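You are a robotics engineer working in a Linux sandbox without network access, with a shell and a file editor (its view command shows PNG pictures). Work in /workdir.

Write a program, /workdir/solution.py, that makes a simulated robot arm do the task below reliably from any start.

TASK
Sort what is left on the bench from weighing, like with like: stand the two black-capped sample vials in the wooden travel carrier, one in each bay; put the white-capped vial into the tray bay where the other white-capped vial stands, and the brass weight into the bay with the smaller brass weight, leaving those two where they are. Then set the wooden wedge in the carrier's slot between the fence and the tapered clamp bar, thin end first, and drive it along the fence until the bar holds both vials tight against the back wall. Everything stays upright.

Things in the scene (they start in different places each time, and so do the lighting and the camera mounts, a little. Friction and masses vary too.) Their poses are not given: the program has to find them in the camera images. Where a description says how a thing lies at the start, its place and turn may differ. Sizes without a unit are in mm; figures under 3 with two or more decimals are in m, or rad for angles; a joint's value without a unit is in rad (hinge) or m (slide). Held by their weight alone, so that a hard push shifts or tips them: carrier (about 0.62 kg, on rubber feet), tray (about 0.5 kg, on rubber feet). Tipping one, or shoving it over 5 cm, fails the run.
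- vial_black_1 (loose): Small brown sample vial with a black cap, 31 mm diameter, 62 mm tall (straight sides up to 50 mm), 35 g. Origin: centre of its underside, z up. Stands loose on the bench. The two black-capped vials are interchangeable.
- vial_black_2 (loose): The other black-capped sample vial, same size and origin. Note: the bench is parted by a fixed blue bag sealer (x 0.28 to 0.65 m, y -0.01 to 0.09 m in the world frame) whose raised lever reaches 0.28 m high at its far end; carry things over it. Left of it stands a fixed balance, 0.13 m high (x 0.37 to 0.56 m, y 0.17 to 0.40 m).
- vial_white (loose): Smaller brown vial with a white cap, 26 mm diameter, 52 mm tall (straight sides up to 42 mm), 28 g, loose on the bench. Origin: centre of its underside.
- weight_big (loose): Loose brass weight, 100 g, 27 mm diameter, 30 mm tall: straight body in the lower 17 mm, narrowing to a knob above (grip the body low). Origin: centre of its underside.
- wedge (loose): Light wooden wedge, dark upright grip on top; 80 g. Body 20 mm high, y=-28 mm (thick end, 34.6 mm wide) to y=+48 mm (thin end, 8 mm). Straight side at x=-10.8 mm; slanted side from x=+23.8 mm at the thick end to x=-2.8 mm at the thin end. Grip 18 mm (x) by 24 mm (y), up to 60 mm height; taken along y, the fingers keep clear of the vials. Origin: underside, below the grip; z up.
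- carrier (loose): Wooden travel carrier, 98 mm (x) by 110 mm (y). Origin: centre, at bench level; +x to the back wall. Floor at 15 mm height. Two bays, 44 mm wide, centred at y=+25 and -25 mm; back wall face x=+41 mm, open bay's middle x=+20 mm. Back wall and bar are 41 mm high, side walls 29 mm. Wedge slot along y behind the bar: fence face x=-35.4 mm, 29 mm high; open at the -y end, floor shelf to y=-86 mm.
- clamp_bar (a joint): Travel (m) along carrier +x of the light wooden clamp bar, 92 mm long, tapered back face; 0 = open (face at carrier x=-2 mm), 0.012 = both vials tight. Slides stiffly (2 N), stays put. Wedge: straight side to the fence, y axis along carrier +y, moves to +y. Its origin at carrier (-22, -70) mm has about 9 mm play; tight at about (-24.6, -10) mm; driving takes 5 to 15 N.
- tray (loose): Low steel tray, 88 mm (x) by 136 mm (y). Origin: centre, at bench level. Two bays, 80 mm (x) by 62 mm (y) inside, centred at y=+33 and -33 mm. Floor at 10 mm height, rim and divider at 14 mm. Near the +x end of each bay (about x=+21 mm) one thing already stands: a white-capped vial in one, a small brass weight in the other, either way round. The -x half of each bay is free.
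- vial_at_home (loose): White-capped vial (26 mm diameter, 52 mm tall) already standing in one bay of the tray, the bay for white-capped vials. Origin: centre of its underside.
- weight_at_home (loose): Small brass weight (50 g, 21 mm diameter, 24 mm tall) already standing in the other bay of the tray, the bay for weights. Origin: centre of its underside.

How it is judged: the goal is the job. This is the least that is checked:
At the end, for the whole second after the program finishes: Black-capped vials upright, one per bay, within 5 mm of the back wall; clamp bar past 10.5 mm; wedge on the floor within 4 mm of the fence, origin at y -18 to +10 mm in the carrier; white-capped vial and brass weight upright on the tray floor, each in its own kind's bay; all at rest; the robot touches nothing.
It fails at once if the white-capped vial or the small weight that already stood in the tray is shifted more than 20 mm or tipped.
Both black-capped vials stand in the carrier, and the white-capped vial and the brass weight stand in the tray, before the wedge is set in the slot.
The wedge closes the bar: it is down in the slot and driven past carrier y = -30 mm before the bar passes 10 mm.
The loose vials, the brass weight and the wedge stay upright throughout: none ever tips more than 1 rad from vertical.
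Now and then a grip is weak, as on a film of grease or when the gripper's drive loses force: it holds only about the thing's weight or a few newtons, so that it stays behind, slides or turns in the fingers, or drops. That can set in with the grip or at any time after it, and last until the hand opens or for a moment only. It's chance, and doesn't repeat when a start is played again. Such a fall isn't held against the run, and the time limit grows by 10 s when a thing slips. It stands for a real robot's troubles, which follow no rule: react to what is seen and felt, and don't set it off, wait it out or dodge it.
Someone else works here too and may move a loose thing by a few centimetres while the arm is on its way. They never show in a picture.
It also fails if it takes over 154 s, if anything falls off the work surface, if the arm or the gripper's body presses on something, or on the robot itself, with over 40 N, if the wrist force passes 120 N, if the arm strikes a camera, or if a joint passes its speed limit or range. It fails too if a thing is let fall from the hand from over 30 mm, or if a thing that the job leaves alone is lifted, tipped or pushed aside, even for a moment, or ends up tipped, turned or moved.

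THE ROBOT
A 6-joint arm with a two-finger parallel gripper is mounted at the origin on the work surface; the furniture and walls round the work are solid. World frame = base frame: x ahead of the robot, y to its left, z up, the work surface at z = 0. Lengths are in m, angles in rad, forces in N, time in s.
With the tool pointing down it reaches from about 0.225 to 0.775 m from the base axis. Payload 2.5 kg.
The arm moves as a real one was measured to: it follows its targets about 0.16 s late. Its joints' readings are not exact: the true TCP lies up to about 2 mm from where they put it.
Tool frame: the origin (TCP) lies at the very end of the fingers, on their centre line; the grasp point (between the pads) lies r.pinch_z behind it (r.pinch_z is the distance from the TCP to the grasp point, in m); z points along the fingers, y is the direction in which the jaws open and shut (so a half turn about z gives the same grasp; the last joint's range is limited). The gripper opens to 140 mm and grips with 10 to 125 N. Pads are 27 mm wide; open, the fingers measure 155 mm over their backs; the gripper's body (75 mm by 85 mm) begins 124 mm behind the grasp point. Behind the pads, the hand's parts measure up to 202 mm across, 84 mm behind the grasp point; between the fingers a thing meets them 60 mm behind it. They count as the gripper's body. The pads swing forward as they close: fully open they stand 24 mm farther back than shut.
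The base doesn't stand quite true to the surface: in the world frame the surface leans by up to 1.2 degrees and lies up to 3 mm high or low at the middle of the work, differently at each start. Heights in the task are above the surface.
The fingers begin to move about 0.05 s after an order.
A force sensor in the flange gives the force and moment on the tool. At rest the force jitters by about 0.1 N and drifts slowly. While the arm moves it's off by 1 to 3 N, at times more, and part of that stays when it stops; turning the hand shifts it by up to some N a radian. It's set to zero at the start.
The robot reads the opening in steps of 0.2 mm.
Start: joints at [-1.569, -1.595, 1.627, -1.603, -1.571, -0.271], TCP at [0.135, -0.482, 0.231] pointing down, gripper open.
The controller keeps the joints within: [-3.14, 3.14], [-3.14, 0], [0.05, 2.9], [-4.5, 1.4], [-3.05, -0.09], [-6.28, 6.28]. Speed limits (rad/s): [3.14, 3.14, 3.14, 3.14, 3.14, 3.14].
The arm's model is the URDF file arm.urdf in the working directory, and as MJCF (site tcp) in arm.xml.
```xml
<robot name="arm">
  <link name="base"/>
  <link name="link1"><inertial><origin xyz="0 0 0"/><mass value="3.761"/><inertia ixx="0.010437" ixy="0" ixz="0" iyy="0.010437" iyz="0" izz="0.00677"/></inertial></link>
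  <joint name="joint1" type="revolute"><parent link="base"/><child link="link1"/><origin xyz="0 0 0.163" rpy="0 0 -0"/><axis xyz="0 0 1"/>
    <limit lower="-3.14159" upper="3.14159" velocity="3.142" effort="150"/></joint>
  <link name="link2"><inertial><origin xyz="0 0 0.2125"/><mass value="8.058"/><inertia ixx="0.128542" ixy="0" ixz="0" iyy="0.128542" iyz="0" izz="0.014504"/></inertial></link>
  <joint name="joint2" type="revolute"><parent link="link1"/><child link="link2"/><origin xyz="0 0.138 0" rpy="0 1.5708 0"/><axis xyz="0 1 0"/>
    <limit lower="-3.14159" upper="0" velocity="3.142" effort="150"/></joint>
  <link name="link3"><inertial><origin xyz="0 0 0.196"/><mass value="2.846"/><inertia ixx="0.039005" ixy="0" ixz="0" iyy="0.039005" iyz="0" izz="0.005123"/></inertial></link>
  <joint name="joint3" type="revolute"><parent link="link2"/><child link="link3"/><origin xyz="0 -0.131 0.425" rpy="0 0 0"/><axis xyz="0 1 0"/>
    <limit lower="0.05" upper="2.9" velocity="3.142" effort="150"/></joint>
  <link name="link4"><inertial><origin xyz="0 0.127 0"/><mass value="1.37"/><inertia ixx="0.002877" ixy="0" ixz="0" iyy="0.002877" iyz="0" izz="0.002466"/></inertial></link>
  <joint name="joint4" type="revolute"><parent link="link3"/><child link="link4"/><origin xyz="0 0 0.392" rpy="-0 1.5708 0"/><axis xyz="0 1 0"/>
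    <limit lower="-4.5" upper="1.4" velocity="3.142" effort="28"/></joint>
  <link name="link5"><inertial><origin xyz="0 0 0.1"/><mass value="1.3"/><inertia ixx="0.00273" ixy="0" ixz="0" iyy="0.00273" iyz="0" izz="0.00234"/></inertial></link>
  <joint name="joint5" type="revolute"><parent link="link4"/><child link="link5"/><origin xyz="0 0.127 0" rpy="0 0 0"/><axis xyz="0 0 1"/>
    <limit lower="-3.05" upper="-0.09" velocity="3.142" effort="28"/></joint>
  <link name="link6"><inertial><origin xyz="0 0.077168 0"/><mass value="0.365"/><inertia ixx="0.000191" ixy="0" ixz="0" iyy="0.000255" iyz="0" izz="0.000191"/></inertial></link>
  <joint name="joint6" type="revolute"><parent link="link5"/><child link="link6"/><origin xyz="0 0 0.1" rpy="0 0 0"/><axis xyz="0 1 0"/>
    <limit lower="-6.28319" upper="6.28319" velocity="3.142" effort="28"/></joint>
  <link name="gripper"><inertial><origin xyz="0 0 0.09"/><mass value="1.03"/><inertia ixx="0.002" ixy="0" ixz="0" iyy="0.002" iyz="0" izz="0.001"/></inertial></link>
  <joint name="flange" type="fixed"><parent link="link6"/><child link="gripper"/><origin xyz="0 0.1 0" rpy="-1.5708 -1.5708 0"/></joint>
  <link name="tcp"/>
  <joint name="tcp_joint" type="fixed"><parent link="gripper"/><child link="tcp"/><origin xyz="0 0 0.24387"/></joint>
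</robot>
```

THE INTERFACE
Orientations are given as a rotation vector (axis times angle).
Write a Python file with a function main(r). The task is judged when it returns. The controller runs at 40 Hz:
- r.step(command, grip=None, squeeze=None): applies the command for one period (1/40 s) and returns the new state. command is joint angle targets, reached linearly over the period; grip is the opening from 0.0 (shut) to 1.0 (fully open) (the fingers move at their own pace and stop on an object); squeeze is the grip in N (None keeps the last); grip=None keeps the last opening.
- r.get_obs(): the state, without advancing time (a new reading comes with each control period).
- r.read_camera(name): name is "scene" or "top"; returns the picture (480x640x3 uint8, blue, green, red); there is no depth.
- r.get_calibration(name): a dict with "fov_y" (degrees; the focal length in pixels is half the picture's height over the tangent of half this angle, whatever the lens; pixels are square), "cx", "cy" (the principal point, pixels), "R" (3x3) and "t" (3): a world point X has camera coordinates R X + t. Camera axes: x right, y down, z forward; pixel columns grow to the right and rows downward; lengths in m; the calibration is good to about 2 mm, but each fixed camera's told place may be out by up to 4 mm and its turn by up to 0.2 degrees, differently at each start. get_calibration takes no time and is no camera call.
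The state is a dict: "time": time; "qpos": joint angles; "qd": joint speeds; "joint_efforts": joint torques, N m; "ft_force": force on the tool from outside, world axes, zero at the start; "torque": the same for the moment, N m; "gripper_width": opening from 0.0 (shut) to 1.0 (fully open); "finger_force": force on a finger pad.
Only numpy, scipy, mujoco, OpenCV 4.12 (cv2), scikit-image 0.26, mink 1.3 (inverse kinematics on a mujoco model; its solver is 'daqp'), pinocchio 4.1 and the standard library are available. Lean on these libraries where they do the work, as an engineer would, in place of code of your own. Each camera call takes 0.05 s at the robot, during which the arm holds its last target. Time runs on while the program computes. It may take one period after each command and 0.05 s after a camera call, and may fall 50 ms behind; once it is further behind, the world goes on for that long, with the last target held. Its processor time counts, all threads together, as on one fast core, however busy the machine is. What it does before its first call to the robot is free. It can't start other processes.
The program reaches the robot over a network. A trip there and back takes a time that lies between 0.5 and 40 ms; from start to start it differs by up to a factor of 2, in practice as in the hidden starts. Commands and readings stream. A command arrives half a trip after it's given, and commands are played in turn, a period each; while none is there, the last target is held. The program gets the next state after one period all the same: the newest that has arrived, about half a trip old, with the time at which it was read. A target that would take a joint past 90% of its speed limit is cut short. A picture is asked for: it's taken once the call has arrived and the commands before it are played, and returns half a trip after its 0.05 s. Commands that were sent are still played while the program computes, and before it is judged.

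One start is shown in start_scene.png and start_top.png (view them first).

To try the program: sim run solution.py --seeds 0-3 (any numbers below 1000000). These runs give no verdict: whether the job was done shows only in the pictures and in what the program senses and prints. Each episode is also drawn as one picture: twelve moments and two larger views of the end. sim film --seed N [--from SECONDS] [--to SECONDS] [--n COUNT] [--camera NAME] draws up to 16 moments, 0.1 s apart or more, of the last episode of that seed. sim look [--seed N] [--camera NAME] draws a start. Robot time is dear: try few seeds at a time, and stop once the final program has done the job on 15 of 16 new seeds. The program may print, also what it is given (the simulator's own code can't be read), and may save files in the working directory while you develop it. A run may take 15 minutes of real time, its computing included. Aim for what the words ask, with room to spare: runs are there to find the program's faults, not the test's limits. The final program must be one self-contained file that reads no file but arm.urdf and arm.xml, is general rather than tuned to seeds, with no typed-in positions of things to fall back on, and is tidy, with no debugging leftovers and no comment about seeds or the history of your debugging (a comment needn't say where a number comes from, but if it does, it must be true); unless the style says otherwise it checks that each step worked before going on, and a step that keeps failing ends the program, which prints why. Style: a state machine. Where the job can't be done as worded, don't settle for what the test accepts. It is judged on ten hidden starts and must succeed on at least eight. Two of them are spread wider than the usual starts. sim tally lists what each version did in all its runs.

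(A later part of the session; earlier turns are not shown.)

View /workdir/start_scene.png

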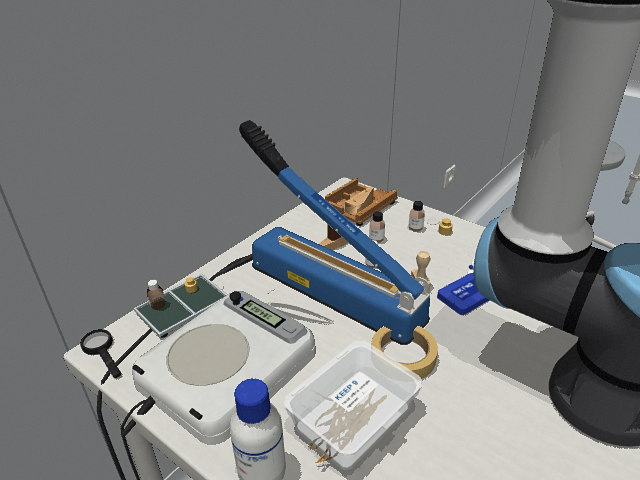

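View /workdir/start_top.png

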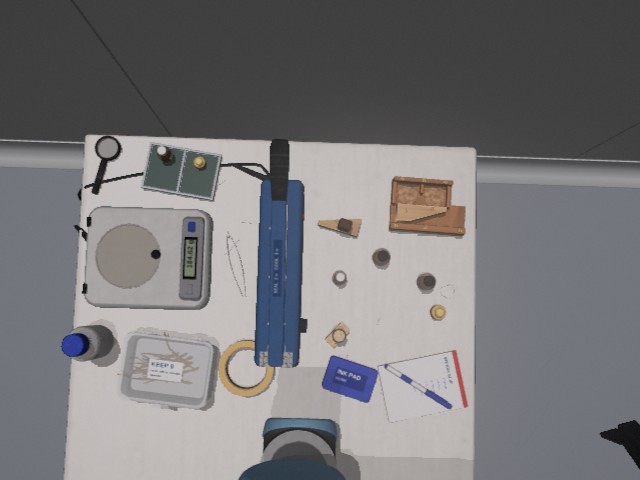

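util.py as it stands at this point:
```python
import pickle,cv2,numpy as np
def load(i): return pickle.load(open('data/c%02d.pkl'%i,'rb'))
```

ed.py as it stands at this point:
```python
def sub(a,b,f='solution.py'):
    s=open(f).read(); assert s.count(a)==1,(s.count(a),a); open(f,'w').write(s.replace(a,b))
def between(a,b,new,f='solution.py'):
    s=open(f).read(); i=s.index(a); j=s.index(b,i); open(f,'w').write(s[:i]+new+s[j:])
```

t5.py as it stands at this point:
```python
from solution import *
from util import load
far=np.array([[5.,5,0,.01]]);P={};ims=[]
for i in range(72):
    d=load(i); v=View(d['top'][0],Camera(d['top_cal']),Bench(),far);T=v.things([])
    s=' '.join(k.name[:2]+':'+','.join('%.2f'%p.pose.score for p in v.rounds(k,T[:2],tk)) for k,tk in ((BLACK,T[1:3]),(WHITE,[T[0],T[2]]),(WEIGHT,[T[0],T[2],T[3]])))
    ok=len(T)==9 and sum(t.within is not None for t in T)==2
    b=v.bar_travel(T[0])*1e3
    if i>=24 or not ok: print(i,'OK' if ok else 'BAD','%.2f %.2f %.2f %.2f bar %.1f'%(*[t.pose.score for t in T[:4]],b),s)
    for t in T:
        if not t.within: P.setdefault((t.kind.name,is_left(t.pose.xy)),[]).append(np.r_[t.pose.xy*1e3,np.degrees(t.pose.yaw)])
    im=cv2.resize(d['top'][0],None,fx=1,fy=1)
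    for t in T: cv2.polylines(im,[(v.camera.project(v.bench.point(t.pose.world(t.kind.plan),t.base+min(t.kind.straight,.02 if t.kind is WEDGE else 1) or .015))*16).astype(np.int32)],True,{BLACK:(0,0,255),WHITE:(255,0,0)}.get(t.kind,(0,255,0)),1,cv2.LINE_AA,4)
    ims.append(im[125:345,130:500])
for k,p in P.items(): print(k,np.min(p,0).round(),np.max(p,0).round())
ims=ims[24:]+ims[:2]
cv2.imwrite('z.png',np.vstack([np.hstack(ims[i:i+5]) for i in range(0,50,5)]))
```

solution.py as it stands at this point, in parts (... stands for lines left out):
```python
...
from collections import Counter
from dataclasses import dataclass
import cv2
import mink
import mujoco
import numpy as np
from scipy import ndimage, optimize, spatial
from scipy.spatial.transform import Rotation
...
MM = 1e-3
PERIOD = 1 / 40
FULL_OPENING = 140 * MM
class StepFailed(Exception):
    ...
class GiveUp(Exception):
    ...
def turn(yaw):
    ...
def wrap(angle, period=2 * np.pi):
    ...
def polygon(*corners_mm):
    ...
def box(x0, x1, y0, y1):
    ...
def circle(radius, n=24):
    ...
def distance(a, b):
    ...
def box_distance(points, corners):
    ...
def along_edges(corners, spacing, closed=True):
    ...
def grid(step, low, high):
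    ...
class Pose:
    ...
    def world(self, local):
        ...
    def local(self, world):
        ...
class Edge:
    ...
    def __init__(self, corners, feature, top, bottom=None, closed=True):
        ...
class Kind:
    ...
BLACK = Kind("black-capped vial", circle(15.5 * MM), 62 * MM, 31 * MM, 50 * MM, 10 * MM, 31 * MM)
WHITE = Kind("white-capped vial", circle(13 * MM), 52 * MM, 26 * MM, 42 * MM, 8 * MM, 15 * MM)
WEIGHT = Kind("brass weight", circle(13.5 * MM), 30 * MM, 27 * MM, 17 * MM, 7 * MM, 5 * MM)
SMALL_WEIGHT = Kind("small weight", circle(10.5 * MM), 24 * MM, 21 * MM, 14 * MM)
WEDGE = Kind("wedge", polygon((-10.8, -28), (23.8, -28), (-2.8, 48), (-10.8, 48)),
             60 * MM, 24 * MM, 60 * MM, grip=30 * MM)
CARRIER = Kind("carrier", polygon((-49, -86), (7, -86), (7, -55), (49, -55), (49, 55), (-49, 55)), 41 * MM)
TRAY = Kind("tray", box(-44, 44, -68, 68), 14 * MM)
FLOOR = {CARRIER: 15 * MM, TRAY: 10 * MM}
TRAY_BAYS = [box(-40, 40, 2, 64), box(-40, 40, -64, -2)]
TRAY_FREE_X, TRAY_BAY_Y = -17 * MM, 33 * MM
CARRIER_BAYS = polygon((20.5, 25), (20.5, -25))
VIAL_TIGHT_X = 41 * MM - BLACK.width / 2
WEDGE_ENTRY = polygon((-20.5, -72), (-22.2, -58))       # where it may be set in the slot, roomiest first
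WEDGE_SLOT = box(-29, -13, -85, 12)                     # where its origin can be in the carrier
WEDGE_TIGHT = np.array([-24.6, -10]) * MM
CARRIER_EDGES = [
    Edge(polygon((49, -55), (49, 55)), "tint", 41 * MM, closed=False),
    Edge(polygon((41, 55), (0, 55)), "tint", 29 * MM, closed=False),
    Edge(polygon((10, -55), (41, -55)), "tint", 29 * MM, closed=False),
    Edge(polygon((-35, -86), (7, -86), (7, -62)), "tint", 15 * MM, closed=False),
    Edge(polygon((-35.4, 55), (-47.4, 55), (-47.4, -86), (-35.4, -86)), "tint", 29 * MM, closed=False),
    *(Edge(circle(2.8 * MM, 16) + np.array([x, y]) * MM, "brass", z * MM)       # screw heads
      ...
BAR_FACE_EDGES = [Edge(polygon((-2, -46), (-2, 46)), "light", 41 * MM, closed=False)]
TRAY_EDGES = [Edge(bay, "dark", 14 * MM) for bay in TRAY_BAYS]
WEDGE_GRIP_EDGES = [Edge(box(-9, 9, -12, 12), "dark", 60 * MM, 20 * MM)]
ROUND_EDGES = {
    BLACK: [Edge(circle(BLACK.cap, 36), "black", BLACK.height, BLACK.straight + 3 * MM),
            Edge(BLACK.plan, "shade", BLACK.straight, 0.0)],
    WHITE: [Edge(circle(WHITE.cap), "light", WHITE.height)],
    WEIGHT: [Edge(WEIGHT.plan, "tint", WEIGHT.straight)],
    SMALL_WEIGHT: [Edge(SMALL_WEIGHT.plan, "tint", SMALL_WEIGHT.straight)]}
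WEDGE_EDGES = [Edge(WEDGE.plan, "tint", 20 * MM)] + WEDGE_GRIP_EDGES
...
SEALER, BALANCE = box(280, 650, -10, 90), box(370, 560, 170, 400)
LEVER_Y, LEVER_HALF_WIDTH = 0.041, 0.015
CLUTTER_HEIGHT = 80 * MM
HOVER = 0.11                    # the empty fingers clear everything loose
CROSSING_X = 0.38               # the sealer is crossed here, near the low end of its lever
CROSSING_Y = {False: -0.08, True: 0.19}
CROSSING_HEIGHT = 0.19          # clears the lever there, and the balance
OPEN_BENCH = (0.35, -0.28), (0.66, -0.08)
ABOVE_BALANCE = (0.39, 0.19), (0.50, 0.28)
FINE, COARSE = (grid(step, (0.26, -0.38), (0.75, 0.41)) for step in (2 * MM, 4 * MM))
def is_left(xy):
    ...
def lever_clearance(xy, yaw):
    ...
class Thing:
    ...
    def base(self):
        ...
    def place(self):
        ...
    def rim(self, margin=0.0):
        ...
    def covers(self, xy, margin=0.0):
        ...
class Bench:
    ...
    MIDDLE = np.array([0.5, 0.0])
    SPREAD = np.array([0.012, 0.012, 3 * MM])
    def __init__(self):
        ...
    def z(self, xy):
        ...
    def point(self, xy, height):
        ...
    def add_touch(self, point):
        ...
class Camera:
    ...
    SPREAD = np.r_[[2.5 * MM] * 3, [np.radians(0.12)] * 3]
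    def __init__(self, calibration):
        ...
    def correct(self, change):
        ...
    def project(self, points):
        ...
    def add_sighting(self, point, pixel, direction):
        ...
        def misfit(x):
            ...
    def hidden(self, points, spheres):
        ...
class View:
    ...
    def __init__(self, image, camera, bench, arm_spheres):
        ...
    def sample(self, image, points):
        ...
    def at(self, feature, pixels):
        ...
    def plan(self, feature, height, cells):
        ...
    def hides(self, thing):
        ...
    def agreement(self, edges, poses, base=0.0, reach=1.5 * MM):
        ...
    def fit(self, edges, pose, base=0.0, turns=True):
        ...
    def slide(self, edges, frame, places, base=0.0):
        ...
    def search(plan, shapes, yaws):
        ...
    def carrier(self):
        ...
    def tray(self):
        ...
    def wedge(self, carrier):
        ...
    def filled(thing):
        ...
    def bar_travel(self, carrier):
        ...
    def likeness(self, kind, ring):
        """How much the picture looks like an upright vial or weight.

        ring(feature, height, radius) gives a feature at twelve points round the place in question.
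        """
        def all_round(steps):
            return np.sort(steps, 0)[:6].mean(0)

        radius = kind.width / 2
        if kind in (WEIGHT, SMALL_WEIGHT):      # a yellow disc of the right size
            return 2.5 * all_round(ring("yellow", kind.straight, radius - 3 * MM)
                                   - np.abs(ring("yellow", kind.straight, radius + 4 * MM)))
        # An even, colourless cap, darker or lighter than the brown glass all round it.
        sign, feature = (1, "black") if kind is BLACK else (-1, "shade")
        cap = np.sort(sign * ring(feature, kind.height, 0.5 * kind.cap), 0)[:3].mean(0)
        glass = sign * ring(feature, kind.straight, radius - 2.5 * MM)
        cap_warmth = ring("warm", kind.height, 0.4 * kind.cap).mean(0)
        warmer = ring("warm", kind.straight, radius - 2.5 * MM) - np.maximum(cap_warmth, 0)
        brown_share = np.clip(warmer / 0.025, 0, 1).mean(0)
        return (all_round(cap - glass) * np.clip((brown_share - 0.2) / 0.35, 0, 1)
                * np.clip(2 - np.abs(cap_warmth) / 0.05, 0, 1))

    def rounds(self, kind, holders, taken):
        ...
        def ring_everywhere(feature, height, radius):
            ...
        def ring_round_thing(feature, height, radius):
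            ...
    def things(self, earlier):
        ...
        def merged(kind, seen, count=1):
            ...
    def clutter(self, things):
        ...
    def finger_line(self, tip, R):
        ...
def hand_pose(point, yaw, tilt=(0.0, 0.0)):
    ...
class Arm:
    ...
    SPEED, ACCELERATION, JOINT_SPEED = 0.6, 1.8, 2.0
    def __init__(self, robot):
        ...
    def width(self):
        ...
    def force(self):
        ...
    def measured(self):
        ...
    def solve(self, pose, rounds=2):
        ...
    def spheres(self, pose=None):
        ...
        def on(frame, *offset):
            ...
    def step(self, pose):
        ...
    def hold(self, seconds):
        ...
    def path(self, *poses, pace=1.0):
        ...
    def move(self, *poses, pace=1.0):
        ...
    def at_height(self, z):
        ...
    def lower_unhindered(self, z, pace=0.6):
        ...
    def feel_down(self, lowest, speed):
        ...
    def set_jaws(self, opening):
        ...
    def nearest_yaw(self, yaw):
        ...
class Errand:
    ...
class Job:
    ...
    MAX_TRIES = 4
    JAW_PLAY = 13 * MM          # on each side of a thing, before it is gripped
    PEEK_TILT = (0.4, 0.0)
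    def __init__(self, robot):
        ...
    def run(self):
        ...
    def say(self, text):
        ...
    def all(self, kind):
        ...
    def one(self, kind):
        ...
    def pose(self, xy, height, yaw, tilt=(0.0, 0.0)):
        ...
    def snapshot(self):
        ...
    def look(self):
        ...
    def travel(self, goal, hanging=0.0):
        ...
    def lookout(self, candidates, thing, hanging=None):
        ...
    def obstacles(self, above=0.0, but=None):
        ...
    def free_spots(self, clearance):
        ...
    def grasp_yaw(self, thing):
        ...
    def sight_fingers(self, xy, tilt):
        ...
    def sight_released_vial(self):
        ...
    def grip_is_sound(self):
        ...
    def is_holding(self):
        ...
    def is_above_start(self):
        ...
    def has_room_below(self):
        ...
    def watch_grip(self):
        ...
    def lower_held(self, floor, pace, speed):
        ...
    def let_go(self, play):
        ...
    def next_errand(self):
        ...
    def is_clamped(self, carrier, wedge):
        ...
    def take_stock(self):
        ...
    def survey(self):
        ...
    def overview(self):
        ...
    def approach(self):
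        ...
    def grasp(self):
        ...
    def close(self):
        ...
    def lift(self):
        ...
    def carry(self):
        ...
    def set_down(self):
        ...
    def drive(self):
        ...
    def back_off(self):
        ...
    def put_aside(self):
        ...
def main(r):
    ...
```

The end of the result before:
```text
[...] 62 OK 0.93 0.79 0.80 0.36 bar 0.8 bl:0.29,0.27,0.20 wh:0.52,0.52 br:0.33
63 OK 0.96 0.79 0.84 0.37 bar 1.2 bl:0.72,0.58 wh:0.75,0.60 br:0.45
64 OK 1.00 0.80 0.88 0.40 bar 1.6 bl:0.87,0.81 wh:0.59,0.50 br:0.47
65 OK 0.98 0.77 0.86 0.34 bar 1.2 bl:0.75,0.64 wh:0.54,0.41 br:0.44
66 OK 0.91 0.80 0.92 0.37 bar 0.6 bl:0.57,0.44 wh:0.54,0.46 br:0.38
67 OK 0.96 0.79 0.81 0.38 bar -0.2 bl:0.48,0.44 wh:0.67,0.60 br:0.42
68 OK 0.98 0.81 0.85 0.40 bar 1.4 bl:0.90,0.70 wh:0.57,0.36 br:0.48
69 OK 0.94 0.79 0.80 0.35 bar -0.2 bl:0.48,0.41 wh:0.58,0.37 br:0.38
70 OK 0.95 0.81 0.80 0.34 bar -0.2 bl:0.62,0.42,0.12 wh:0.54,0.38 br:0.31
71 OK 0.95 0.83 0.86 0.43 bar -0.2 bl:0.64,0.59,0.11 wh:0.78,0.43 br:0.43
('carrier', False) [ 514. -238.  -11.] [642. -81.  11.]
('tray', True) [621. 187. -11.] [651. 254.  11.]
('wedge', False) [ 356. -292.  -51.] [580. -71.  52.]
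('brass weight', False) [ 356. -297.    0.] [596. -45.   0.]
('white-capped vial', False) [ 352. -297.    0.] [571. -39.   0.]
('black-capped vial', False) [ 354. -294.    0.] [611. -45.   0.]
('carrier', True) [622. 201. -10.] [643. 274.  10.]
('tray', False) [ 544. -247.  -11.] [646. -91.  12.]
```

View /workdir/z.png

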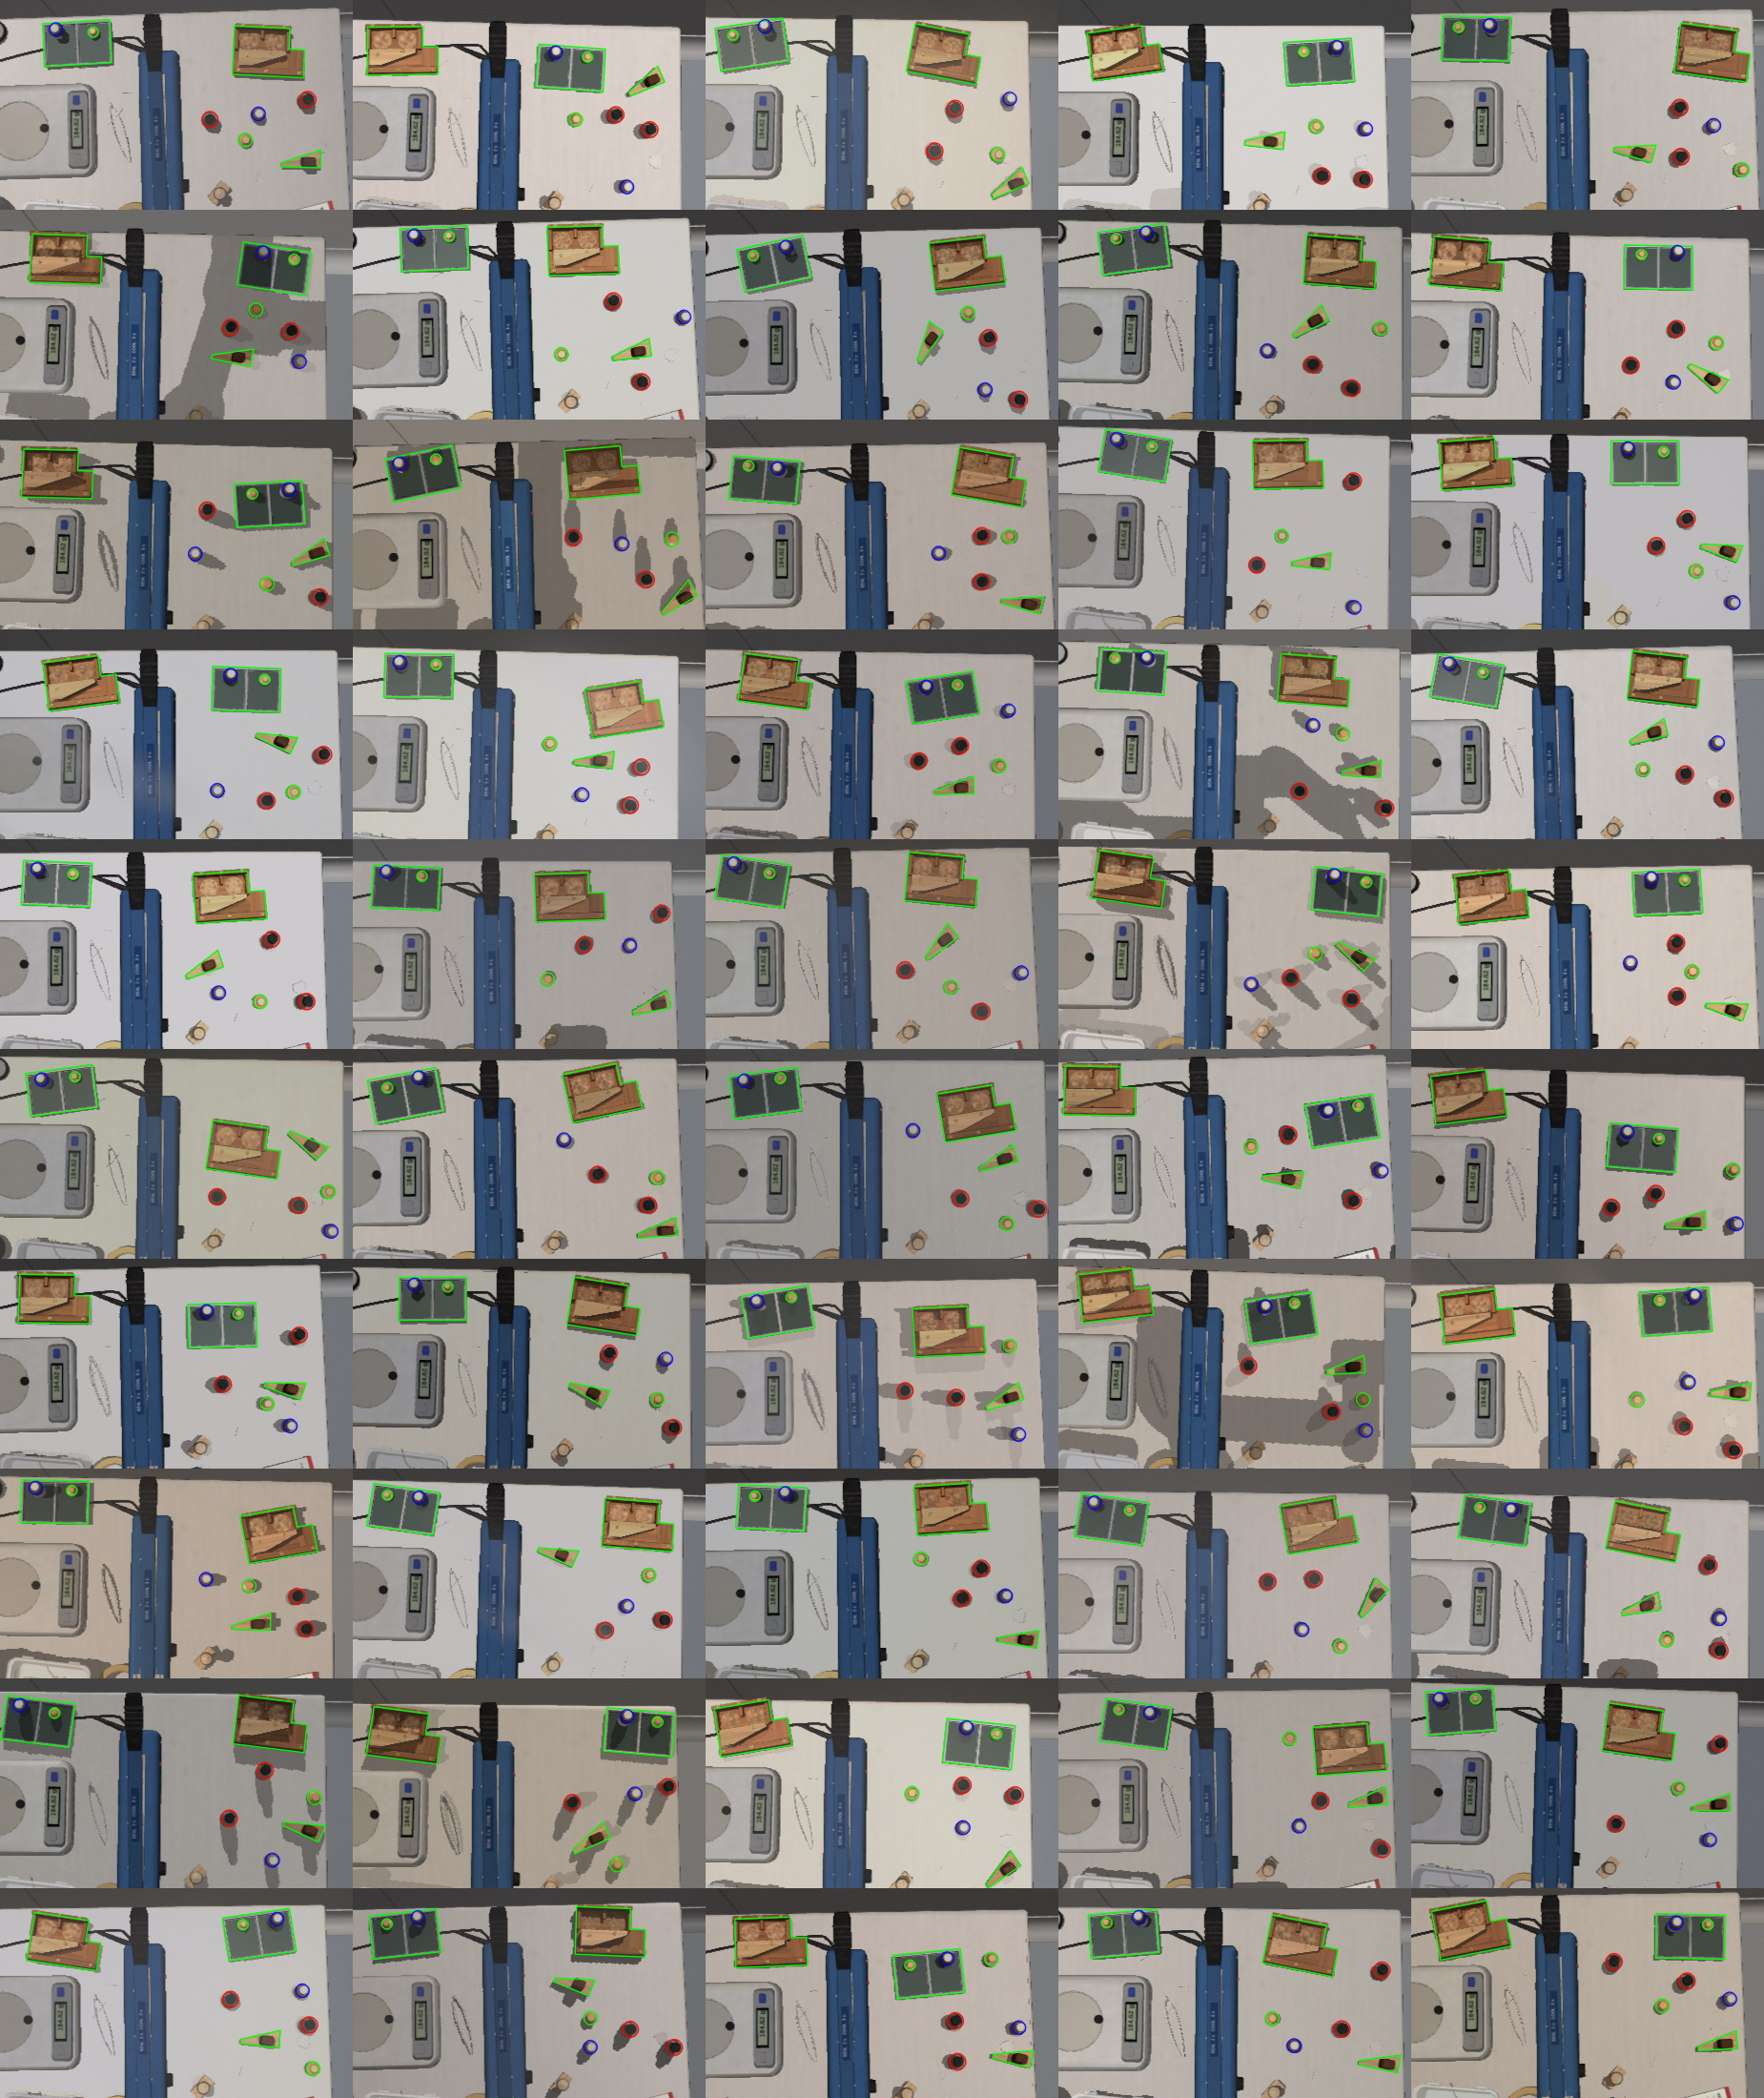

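```bash
cd /workdir; cat > t6.py <<'E'
from solution import *
from util import load
far=np.array([[5.,5,0,.01]]);tiles=[]
for i in range(72):
    d=load(i); v=View(d['top'][0],Camera(d['top_cal']),Bench(),far);T=v.things([])
    for k,tk,n in ((BLACK,T[1:3],2),(WHITE,[T[0],T[2]],2),(WEIGHT,[T[0],T[2],T[3]],1)):
      for j,t in enumerate(v.rounds(k,T[:2],tk)):
        if j>=n or t.pose.score<.28:
            g=grid(.0004,(-.036,-.036),(.036,.036))[::-1,::-1]
            z=v.sample(d['top'][0],v.bench.point(t.pose.xy+g,t.base+t.kind.height)); z=cv2.convertScaleAbs(z,alpha=1.3)
            for p in circle(t.kind.cap/.0004,12): cv2.circle(z,tuple((p+90).round().astype(int).tolist()),1,(0,255,0),-1)
            cv2.putText(z,'%d %s%d %.2f'%(i,k.name[:2],j,t.pose.score),(2,14),0,.5,(0,0,255) if j>=n else (255,0,0),1);tiles.append(z)
tiles+=[tiles[0]*0]*(-len(tiles)%8)
cv2.imwrite('z.png',np.vstack([np.hstack(tiles[i:i+8]) for i in range(0,len(tiles),8)]))
E
python3 t6.py
```

View /workdir/z.png

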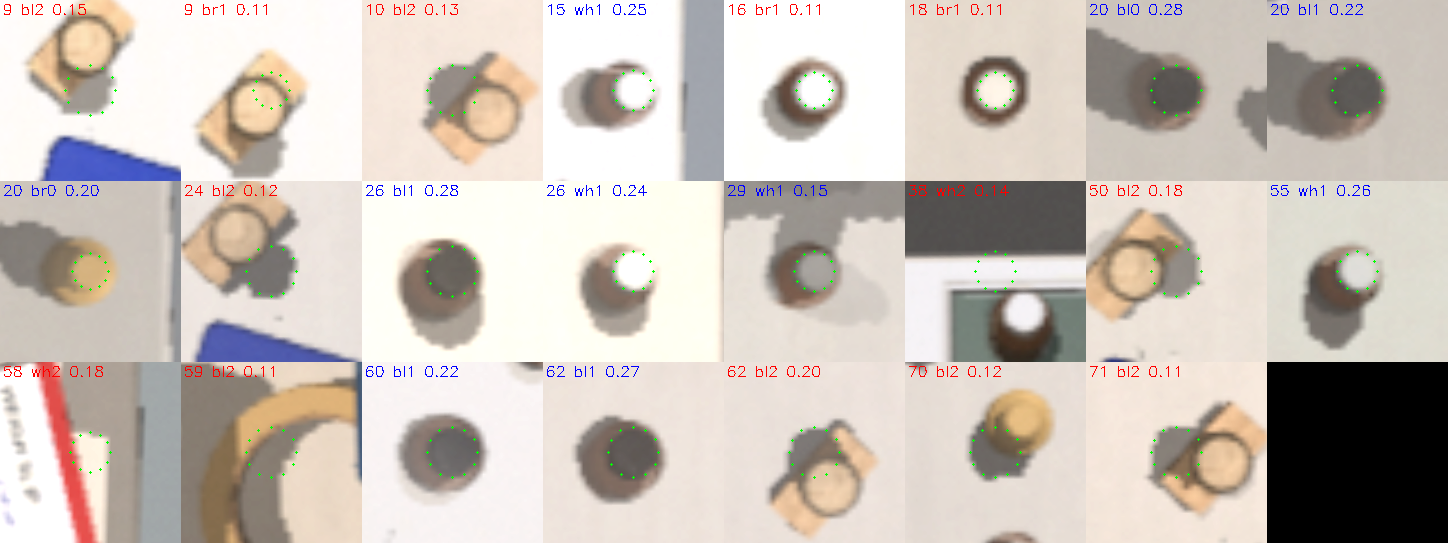

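```bash
cd /workdir; cat > e1.py <<'E'
from ed import *
sub('''        brown_share = np.clip(warmer / 0.025, 0, 1).mean(0)
        return (all_round(cap - glass) * ''','''        darker = 0.85 - ring("light", kind.straight, radius - 2.5 * MM)
        brown_share = (np.clip(warmer / 0.025, 0, 1) * np.clip(darker / 0.2, 0, 1)).mean(0)
        return (all_round(cap - glass, spared=2) * ''')
sub('''        def all_round(steps):
            return np.sort(steps, 0)[:6].mean(0)
''','''        def all_round(steps, spared=0):
            return np.sort(steps, 0)[spared:spared + 6].mean(0)
''')
sub("np.clip((brown_share - 0.2) / 0.35, 0, 1)","np.clip((brown_share - 0.15) / 0.3, 0, 1)")
E
python3 e1.py; python3 t6.py; python3 t5.py | grep -c OK;  python3 t6.py
```

View /workdir/z.png

```text
48
```

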